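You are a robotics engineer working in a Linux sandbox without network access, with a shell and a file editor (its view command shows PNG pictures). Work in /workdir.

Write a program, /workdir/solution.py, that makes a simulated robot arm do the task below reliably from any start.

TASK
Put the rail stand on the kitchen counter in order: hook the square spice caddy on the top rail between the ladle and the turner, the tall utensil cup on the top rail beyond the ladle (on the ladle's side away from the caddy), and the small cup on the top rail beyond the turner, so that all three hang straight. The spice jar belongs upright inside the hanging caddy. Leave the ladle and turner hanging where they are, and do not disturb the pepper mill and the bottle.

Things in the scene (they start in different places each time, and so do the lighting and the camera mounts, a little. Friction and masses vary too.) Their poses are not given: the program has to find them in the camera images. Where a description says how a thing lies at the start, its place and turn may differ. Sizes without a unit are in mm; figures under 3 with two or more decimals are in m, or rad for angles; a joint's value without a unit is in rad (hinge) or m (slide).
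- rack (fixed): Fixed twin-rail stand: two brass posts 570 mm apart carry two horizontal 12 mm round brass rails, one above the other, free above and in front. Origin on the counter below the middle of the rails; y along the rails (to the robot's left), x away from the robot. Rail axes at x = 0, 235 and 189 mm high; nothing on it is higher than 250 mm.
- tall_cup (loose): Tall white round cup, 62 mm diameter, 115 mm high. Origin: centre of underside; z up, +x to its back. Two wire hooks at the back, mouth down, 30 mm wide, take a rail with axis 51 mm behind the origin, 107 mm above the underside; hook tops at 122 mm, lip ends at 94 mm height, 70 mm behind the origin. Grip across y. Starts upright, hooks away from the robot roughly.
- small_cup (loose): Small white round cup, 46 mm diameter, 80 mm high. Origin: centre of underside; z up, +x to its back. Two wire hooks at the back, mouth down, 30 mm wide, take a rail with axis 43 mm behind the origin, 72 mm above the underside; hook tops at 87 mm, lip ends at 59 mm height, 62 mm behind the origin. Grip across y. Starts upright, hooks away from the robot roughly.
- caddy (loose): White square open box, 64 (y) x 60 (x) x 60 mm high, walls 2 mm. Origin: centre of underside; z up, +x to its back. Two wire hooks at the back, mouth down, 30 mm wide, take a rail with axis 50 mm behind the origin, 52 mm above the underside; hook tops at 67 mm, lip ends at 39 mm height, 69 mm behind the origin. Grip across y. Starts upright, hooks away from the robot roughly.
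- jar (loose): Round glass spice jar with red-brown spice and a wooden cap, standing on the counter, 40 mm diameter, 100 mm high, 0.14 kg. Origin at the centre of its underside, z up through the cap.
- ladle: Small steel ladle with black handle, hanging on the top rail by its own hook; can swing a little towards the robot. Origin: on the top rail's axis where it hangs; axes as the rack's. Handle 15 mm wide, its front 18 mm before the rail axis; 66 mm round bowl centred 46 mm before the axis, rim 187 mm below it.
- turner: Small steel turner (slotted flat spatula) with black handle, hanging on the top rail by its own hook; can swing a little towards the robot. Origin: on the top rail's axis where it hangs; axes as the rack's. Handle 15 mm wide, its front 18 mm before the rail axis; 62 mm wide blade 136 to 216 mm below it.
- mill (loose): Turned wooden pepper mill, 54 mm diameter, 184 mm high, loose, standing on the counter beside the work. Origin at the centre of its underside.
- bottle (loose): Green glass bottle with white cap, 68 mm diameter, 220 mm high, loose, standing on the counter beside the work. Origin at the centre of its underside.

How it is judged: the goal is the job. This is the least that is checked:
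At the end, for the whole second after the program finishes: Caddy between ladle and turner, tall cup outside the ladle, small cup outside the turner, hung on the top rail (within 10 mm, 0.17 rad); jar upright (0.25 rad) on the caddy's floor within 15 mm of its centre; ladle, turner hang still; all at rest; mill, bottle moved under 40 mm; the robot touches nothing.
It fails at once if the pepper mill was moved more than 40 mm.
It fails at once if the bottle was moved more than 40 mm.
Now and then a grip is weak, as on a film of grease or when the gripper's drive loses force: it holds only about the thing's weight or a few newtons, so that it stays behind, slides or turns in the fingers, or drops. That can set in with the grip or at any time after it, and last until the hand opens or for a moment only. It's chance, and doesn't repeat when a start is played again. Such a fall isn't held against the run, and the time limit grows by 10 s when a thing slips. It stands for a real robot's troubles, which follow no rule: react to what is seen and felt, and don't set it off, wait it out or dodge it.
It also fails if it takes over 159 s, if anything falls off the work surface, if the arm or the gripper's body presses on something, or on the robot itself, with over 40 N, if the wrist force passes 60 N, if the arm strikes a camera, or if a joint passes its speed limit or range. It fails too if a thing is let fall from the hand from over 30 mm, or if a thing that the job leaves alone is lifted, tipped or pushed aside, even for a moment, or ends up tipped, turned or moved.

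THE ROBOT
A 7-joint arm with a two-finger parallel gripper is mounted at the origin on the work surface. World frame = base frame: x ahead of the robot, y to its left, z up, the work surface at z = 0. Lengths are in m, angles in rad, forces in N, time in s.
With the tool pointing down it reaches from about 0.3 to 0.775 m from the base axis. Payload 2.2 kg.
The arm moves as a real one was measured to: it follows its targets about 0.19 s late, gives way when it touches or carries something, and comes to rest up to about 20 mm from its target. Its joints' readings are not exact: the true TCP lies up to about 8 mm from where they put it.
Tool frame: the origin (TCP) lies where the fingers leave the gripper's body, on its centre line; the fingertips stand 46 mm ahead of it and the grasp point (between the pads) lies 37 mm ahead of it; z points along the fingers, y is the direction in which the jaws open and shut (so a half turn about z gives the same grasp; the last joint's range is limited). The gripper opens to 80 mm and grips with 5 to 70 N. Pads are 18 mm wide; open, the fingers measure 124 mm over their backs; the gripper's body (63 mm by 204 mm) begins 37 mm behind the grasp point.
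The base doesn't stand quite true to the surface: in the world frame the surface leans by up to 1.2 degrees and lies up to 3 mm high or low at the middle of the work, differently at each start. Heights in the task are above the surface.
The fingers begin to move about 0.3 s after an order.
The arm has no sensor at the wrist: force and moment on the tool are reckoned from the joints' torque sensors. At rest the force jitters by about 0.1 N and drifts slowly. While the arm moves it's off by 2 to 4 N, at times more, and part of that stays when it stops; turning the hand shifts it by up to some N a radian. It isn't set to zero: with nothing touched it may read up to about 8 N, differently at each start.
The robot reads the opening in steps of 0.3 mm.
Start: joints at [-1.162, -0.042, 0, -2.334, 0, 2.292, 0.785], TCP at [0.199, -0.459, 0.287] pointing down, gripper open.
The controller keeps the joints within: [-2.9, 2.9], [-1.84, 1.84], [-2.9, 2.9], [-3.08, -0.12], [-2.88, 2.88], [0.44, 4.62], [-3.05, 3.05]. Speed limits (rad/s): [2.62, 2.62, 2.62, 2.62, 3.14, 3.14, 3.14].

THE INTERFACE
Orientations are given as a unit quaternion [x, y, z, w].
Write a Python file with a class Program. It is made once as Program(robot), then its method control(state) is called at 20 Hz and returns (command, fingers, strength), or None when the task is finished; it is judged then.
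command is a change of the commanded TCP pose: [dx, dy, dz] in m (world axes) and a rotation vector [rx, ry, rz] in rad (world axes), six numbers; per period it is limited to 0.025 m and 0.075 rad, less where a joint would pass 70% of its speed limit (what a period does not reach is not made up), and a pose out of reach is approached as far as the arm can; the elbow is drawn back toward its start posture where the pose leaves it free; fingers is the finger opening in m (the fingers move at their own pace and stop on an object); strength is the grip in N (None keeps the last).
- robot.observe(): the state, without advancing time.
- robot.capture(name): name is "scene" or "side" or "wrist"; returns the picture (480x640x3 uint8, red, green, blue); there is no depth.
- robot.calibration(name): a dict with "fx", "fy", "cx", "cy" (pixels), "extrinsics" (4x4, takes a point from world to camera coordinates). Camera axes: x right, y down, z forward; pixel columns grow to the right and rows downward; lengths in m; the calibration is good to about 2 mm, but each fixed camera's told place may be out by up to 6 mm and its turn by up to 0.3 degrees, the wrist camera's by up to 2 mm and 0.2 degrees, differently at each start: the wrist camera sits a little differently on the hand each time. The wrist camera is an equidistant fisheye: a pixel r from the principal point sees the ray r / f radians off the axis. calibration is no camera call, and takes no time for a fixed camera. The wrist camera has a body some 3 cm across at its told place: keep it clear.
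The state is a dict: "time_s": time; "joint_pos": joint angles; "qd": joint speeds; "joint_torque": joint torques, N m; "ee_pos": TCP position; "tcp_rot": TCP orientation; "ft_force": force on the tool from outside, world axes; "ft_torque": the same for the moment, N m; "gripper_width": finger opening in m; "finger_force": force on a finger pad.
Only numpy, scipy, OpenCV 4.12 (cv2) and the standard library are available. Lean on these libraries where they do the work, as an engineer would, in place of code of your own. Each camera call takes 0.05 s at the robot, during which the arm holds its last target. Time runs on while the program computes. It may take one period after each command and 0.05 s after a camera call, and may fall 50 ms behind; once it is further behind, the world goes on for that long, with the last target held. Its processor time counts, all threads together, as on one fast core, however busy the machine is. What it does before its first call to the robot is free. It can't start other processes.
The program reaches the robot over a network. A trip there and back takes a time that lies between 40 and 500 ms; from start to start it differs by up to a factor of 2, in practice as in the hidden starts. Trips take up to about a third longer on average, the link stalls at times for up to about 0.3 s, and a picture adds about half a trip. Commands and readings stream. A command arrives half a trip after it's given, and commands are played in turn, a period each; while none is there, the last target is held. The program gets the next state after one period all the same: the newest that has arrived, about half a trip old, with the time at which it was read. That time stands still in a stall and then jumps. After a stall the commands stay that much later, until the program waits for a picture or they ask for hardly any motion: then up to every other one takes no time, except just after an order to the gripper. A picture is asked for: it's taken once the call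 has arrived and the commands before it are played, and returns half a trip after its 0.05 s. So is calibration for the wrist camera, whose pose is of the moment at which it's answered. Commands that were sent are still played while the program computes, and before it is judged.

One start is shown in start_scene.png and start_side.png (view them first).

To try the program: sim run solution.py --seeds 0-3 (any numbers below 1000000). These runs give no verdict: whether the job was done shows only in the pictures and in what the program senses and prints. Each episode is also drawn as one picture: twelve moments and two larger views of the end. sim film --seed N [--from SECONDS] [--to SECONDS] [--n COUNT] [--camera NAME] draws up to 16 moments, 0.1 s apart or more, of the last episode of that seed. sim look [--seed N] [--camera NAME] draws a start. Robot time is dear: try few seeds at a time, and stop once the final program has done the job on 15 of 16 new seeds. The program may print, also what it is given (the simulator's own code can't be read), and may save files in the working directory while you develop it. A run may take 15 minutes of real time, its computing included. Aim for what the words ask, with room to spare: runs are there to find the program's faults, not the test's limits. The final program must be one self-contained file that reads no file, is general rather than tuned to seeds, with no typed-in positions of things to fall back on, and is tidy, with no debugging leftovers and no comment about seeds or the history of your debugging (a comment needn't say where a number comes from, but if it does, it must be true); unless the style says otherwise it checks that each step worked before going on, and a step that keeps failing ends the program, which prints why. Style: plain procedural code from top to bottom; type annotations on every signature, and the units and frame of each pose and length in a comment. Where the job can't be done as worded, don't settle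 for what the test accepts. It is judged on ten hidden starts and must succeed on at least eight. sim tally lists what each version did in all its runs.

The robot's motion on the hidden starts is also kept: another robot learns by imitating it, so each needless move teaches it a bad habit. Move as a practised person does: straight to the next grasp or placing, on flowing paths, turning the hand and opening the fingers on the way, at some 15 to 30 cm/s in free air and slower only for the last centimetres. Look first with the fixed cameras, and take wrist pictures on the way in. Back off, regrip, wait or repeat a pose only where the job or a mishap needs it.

View /workdir/start_scene.png

View /workdir/start_side.png

```bash
cd /workdir; ls -la; sim --help; sim run --help; sim look --help; sim film --help; nproc; python3 -c "import cv2, scipy, numpy; print(cv2.__version__, scipy.__version__, numpy.__version__)"; pip list 2>/dev/null
```

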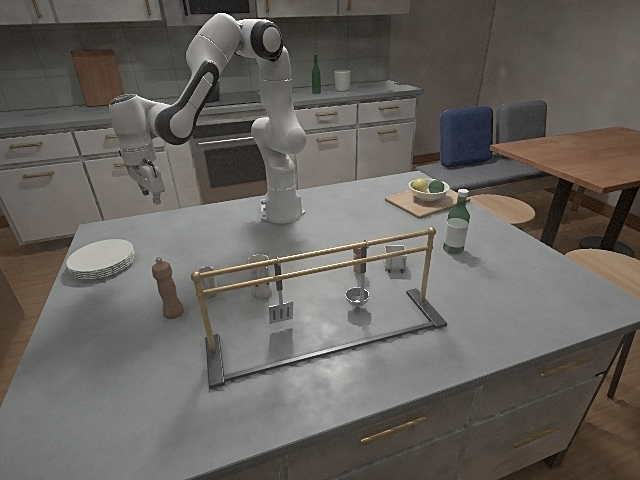

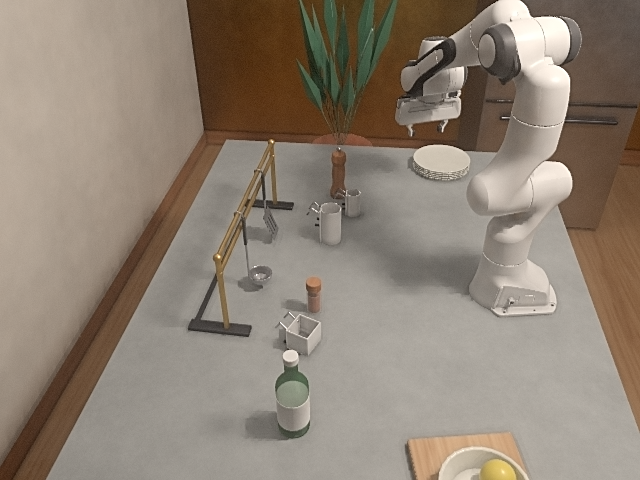

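```text
total 824
drwxr-xr-x  3 agent agent   4096 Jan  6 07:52 .
drwxr-xr-x 23 root  root    4096 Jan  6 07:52 ..
drwxr-xr-x  2 agent agent   4096 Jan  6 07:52 pics
-rw-r--r--  1 agent agent 428474 Jan  1  1970 start_scene.png
-rw-r--r--  1 agent agent 398716 Jan  1  1970 start_side.png
usage: sim [-h] {run,look,film,tally} ...

positional arguments:
  {run,look,film,tally}

options:
  -h, --help            show this help message and exit
usage: sim run [-h] [--seeds SEEDS] [--film] program

positional arguments:
  program

options:
  -h, --help     show this help message and exit
  --seeds SEEDS
  --film
usage: sim look [-h] [--seed SEED] [--camera CAMERA]

options:
  -h, --help       show this help message and exit
  --seed SEED
  --camera CAMERA
usage: sim film [-h] [--seed SEED] [--from START] [--to STOP] [--n N]
                [--camera CAMERA]

options:
  -h, --help       show this help message and exit
  --seed SEED
  --from START
  --to STOP
  --n N
  --camera CAMERA
4
4.12.0 1.16.1 2.3.5
```

```bash
cd /workdir; mkdir -p data; cat > grab.py <<'E'
import numpy as np, cv2, pickle, time, os
class Program:
    def __init__(self, robot):
        self.r=robot
        d={}
        s=robot.observe(); print(s)
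        for n in ['scene','side','wrist']:
            d[n]=robot.capture(n); d[n+'_cal']=robot.calibration(n); print(n,d[n+'_cal'], robot.observe()['time_s'])
        d['state']=s
        k=len(os.listdir('/workdir/data'))
        pickle.dump(d,open(f'/workdir/data/s{k}.pkl','wb'))
    def control(self,s):
        return None
E
sim run grab.py --seeds 0-1; ls data pics; sim look --seed 2 --camera wrist; sim tally
```

```text
seed 0: ran (2.38 s)
  peaks (forces smoothed over 0.04 s; joint_speed as a share of its limit): {'wrist_N': 0.07, 'joint_speed': 0.0}
  printed:
    {'time_s': 0.0, 'joint_pos': array([-1.16210285e+00, -3.59101853e-02,  1.05282017e-04, -2.33381945e+00,
           -1.33806325e-07,  2.29258820e+00,  7.85405190e-01]), 'qd': array([-0.00184736, -0.00048834, -0.00191033,  0.00106722,  0.00108181,
            0.00288286, -0.00036045]), 'joint_torque': array([ -1.67495924, -29.29541755,  -1.69353031,  23.28399223,
             0.20965259,   3.07015834,   0.09279593]), 'ee_pos': array([ 0.19871529, -0.45871146,  0.28467714]), 'tcp_rot': array([ 0.83590967, -0.54886058, -0.00222505, -0.00145863]), 'ft_force': array([ 2.28435232,  2.15299093, -3.46352564]), 'ft_torque': array([ 0.33175697, -0.22424446,  0.07806408]), 'finger_force': 0.0, 'gripper_width': 0.08045400000000001}
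    scene {'fx': 379.60467677305536, 'fy': 379.60467677305536, 'cx': 320.5392545791732, 'cy': 238.50783427670623, 'extrinsics': array([[ 0.31957158,  0.94743901,  0.01527473, -0.16524808],
           [ 0.5067741 , -0.15726981, -0.84761207, -0.12743475],
           [-0.80065849,  0.27861357, -0.53039652,  1.55443965],
           [ 0.        ,  0.        ,  0.        ,  1.        ]])} 0.2
    side {'fx': 593.9878548422025, 'fy': 593.9878548422025, 'cx': 311.58278557664835, 'cy': 230.700086021207, 'extrinsics': array([[-0.98549375, -0.16902506,  0.0152514 ,  0.50543184],
           [-0.11316051,  0.58747603, -0.80129059,  0.18663001],
           [ 0.12647835, -0.79139272, -0.59808092,  1.58808617],
           [ 0.        ,  0.        ,  0.        ,  1.        ]])} 0.5167
    wrist {'fx': 371.64829954431775, 'fy': 371.64829954431775, 'cx': 320.7018899281265, 'cy': 241.31236625403733, 'extrinsics': array([[-9.17157409e-01, -3.98525069e-01,  2.38523927e-04,
             7.20435343e-03],
           [-3.77752482e-01,  8.69542203e-01,  3.18118562e-01,
             4.33115009e-01],
           [-1.26985628e-01,  2.91674693e-01, -9.48050908e-01,
             4.92291394e-01],
           [ 0.00000000e+00,  0.00000000e+00,  0.00000000e+00,
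             1.00000000e+00]])} 0.9917
seed 1: ran (2.25 s)
  peaks (forces smoothed over 0.04 s; joint_speed as a share of its limit): {'wrist_N': 0.07, 'joint_speed': 0.0}
  printed:
    {'time_s': 0.0, 'joint_pos': array([-1.16209875e+00, -3.59180393e-02,  1.00594829e-04, -2.33382445e+00,
            8.30991410e-07,  2.29259533e+00,  7.85398531e-01]), 'qd': array([-0.00149689, -0.00050255,  0.00170126,  0.0013435 ,  0.00105619,
            0.00121264,  0.00066551]), 'joint_torque': array([  1.3400586 , -27.97115747,   1.32246635,  20.62334678,
             0.486643  ,   2.14575943,  -0.04678945]), 'ee_pos': array([ 0.19871501, -0.45871134,  0.28467955]), 'tcp_rot': array([ 0.83591118, -0.54885832, -0.00222063, -0.00145627]), 'ft_force': array([-0.29755872, -3.64784039, -0.93616056]), 'ft_torque': array([-0.01863726,  0.00560336, -0.05178148]), 'finger_force': 0.0, 'gripper_width': 0.08045400000000001}
    scene {'fx': 379.60467677305536, 'fy': 379.60467677305536, 'cx': 320.5392545791732, 'cy': 238.50783427670623, 'extrinsics': array([[ 0.34593541,  0.93825663,  0.00178442, -0.18695411],
           [ 0.46439774, -0.16957038, -0.86924141, -0.11113424],
           [-0.81526893,  0.30153006, -0.49438466,  1.54473871],
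           [ 0.        ,  0.        ,  0.        ,  1.        ]])} 0.1833
    side {'fx': 593.9878548422025, 'fy': 593.9878548422025, 'cx': 311.58278557664835, 'cy': 230.700086021207, 'extrinsics': array([[-9.89994434e-01, -1.41104184e-01, -7.94162333e-04,
             5.10937938e-01],
           [-8.32006586e-02,  5.88267410e-01, -8.04374977e-01,
             1.64198859e-01],
           [ 1.13967855e-01, -7.96260675e-01, -5.94121423e-01,
             1.61339891e+00],
           [ 0.00000000e+00,  0.00000000e+00,  0.00000000e+00,
             1.00000000e+00]])} 0.45
    wrist {'fx': 371.64829954431775, 'fy': 371.64829954431775, 'cx': 320.7018899281265, 'cy': 241.31236625403733, 'extrinsics': array([[-9.17157284e-01, -3.98525356e-01,  2.38534516e-04,
             7.20711979e-03],
           [-3.77753650e-01,  8.69544152e-01,  3.18111846e-01,
             4.33116353e-01],
           [-1.26983053e-01,  2.91668490e-01, -9.48053161e-01,
             4.92292953e-01],
           [ 0.00000000e+00,  0.00000000e+00,  0.00000000e+00,
             1.00000000e+00]])} 0.8833
2 run
data:
s0.pkl
s1.pkl

pics:
picture: /workdir/pics/look_1.png
version 1, grab.py: 2 runs, on seeds 0-1; peak wrist force 0 N, highest fall 0 mm, largest shift of a thing to be left alone 0 mm
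The program as it stands hasn't run.
```

```bash
cd /workdir; for s in 0 1 2 3 4 5 6 7; do sim look --seed $s --camera side; done; for s in 0 1 2 3; do sim look --seed $s --camera scene; done; ls pics; python3 -c "
import cv2,numpy as np
I=[cv2.imread(f'pics/look_{i}.png') for i in range(1,14)]
print([i.shape for i in I])
cv2.imwrite('m1.png',np.vstack([np.hstack(I[1+3*r:4+3*r]) for r in range(4)]))
"
```

View /workdir/m1.png

View /workdir/pics/look_1.png

```text
picture: /workdir/pics/look_2.png
picture: /workdir/pics/look_3.png
picture: /workdir/pics/look_4.png
picture: /workdir/pics/look_5.png
picture: /workdir/pics/look_6.png
picture: /workdir/pics/look_7.png
picture: /workdir/pics/look_8.png
picture: /workdir/pics/look_9.png
picture: /workdir/pics/look_10.png
picture: /workdir/pics/look_11.png
picture: /workdir/pics/look_12.png
picture: /workdir/pics/look_13.png
look_1.png
look_10.png
look_11.png
look_12.png
look_13.png
look_2.png
look_3.png
look_4.png
look_5.png
look_6.png
look_7.png
look_8.png
look_9.png
[(480, 640, 3), (480, 640, 3), (480, 640, 3), (480, 640, 3), (480, 640, 3), (480, 640, 3), (480, 640, 3), (480, 640, 3), (480, 640, 3), (480, 640, 3), (480, 640, 3), (480, 640, 3), (480, 640, 3)]
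```

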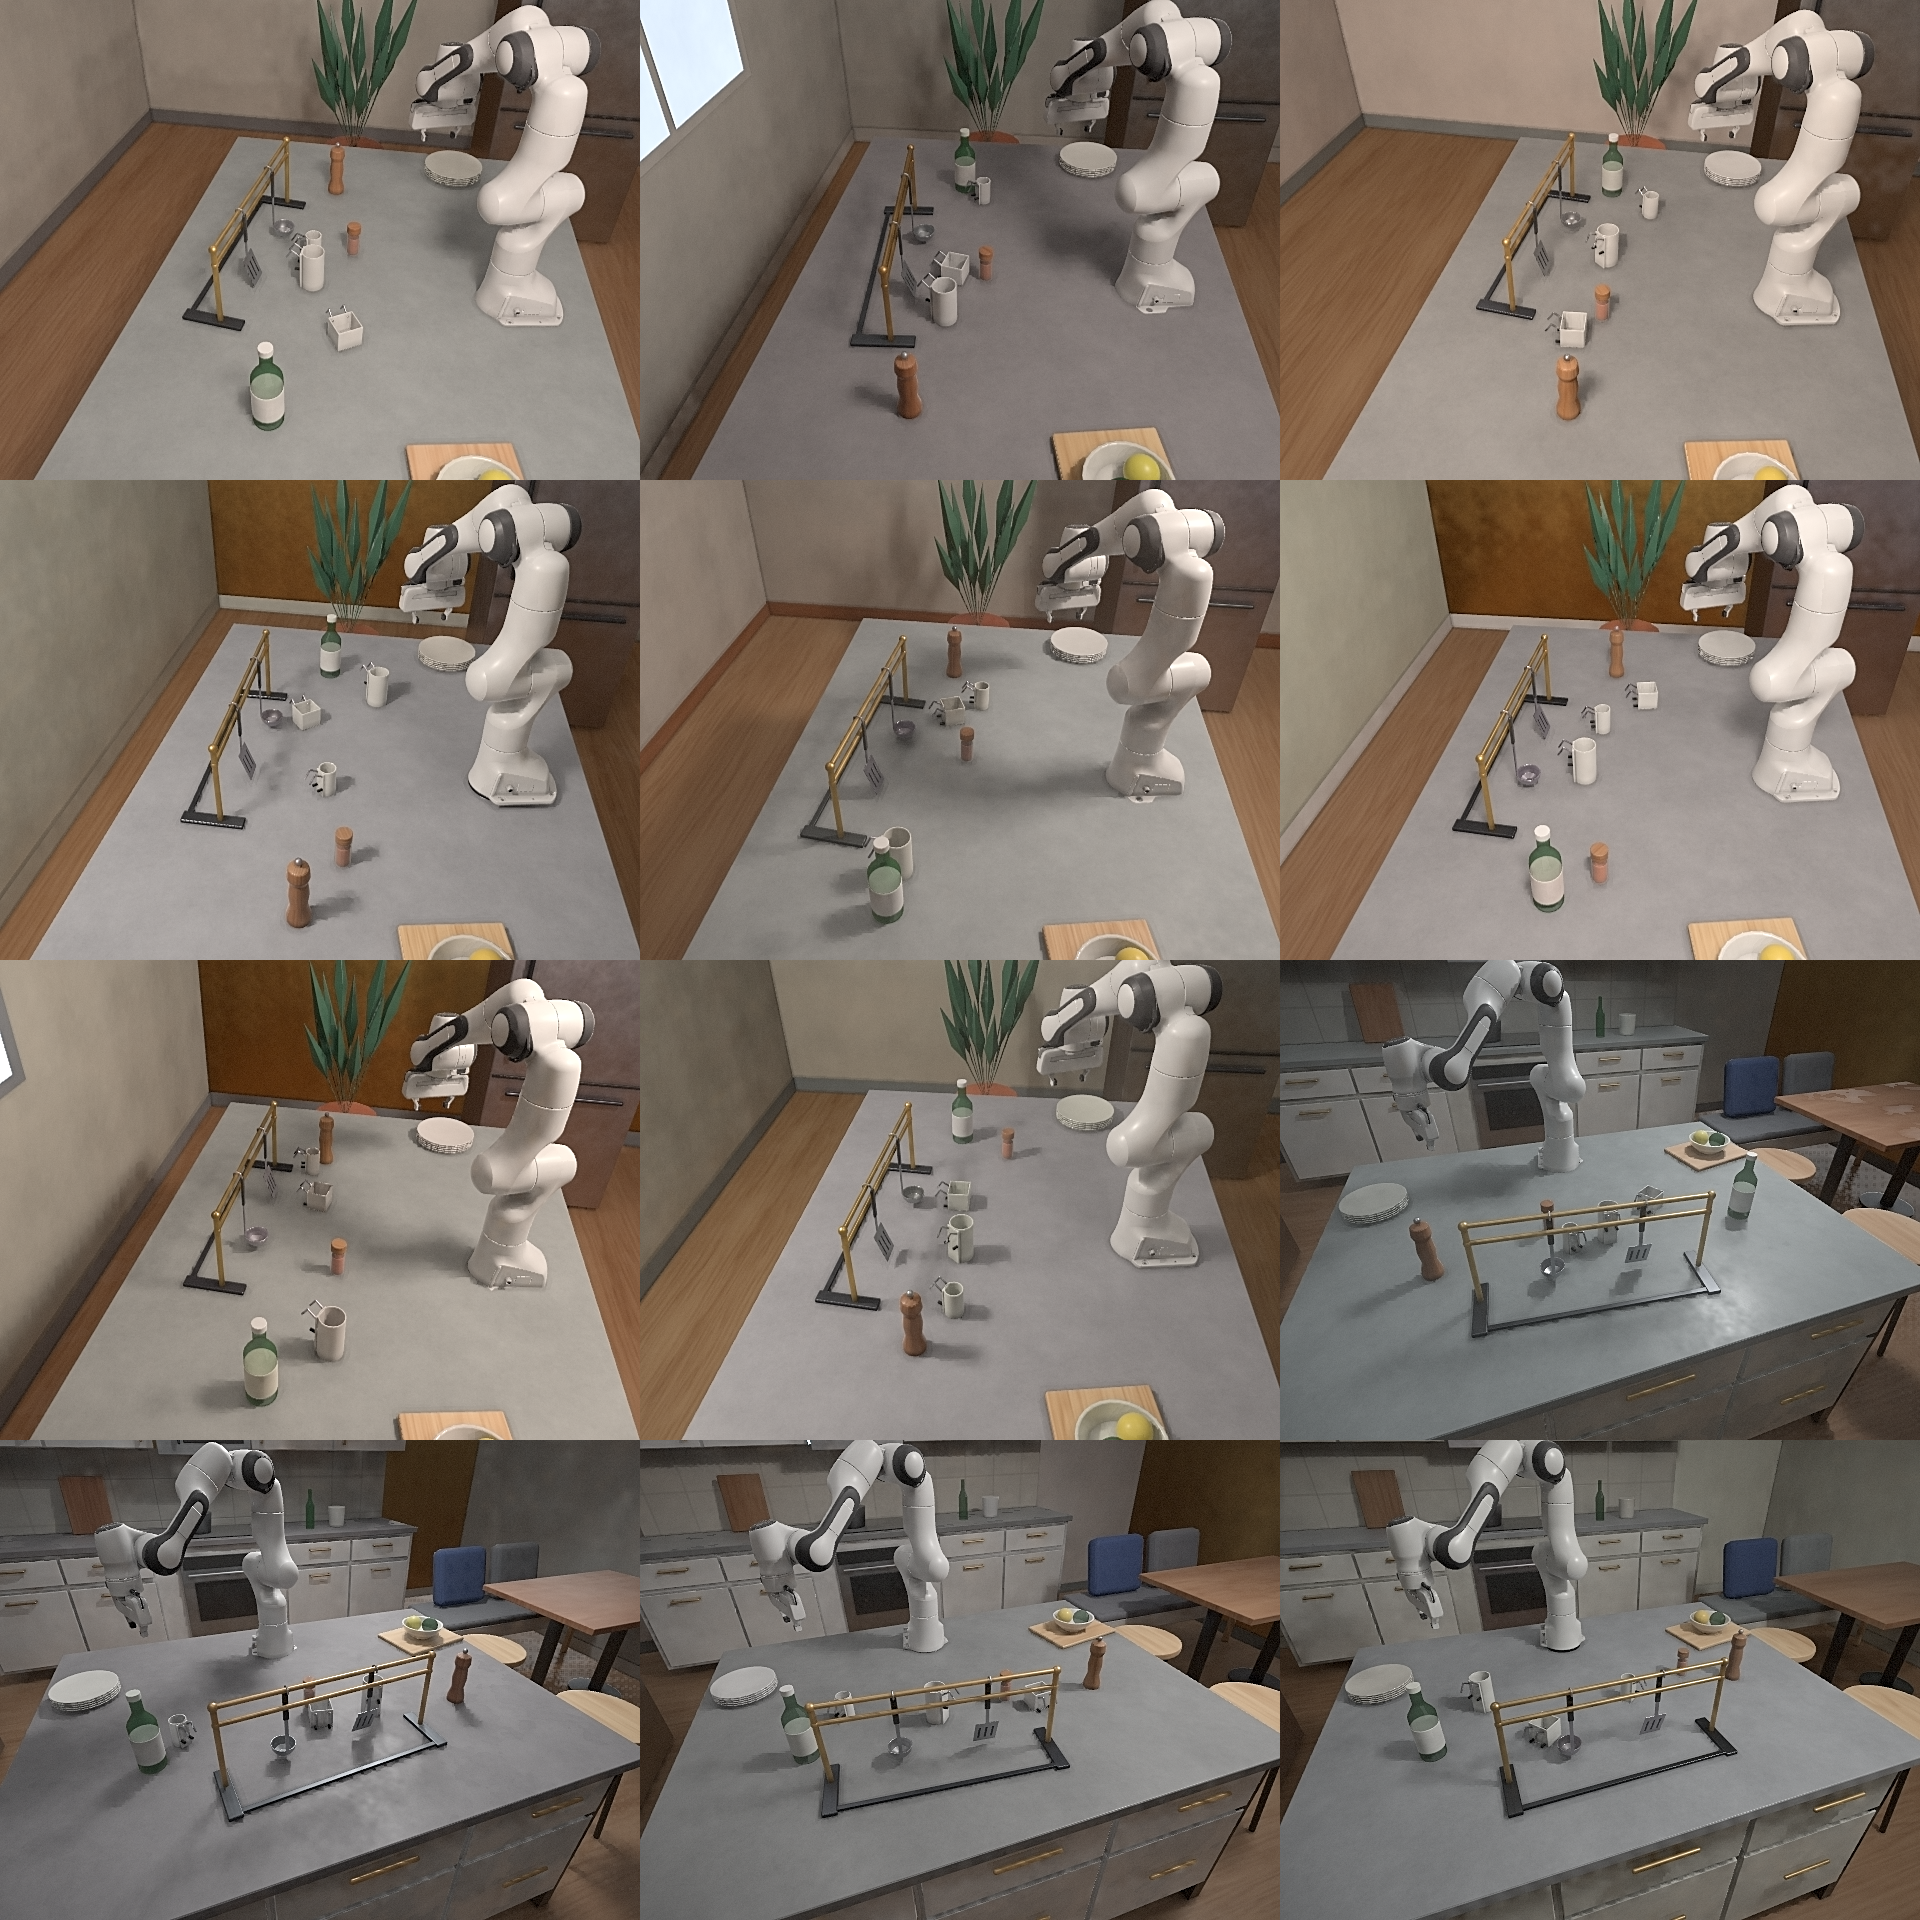

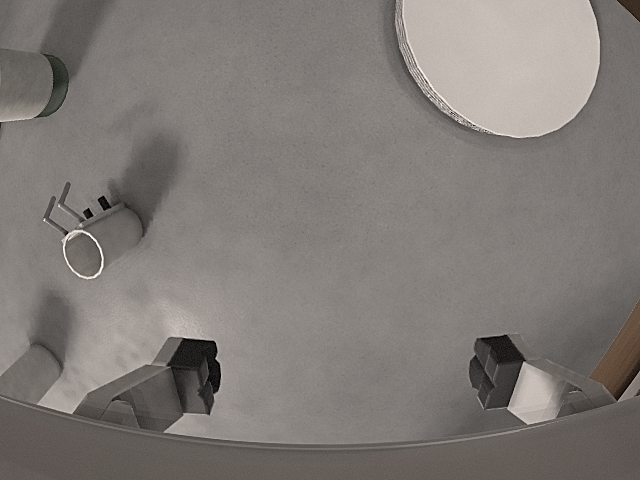

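```bash
cd /workdir; cat > t.py <<'E'
import pickle,numpy as np,cv2
from scipy.spatial.transform import Rotation as R
np.set_printoptions(precision=4,suppress=True)
for k in range(2):
    d=pickle.load(open(f'data/s{k}.pkl','rb'));s=d['state']
    T=np.eye(4);T[:3,:3]=R.from_quat(s['tcp_rot']).as_matrix();T[:3,3]=s['ee_pos']
    print(T); print(np.linalg.inv(T)@np.linalg.inv(d['wrist_cal']['extrinsics']))
    for n in ['scene','side']: print(np.linalg.inv(d[n+'_cal']['extrinsics'])[:3,3])
d=pickle.load(open(f'data/s0.pkl','rb'))
cv2.imwrite('m1.png',np.vstack([cv2.resize(d['side'][120:380,150:420,::-1],None,fx=4,fy=4,interpolation=cv2.INTER_CUBIC)[:,:1080],cv2.resize(d['scene'][210:390,175:445,::-1],None,fx=4,fy=4,interpolation=cv2.INTER_CUBIC)]))
E
python3 t.py
```

View /workdir/m1.png

```text
[[ 0.3975 -0.9176 -0.0021  0.1987]
 [-0.9176 -0.3975  0.0049 -0.4587]
 [-0.0053  0.     -1.      0.2847]
 [ 0.      0.      0.      1.    ]]
[[ 0.0011 -0.9497 -0.3131  0.0671]
 [ 1.      0.001   0.0006 -0.0079]
 [-0.0002 -0.3131  0.9497 -0.0446]
 [ 0.      0.      0.      1.    ]]
[ 1.3757 -0.3092  0.6674]
[0.3356 1.2602 1.091 ]
[[ 0.3975 -0.9176 -0.0021  0.1987]
 [-0.9176 -0.3975  0.0049 -0.4587]
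 [-0.0053  0.     -1.      0.2847]
 [ 0.      0.      0.      1.    ]]
[[ 0.0011 -0.9497 -0.3131  0.0671]
 [ 1.      0.001   0.0006 -0.0079]
 [-0.0002 -0.3131  0.9497 -0.0446]
 [ 0.      0.      0.      1.    ]]
[ 1.362  -0.2966  0.719 ]
[0.3184 1.2326 1.0916]
```

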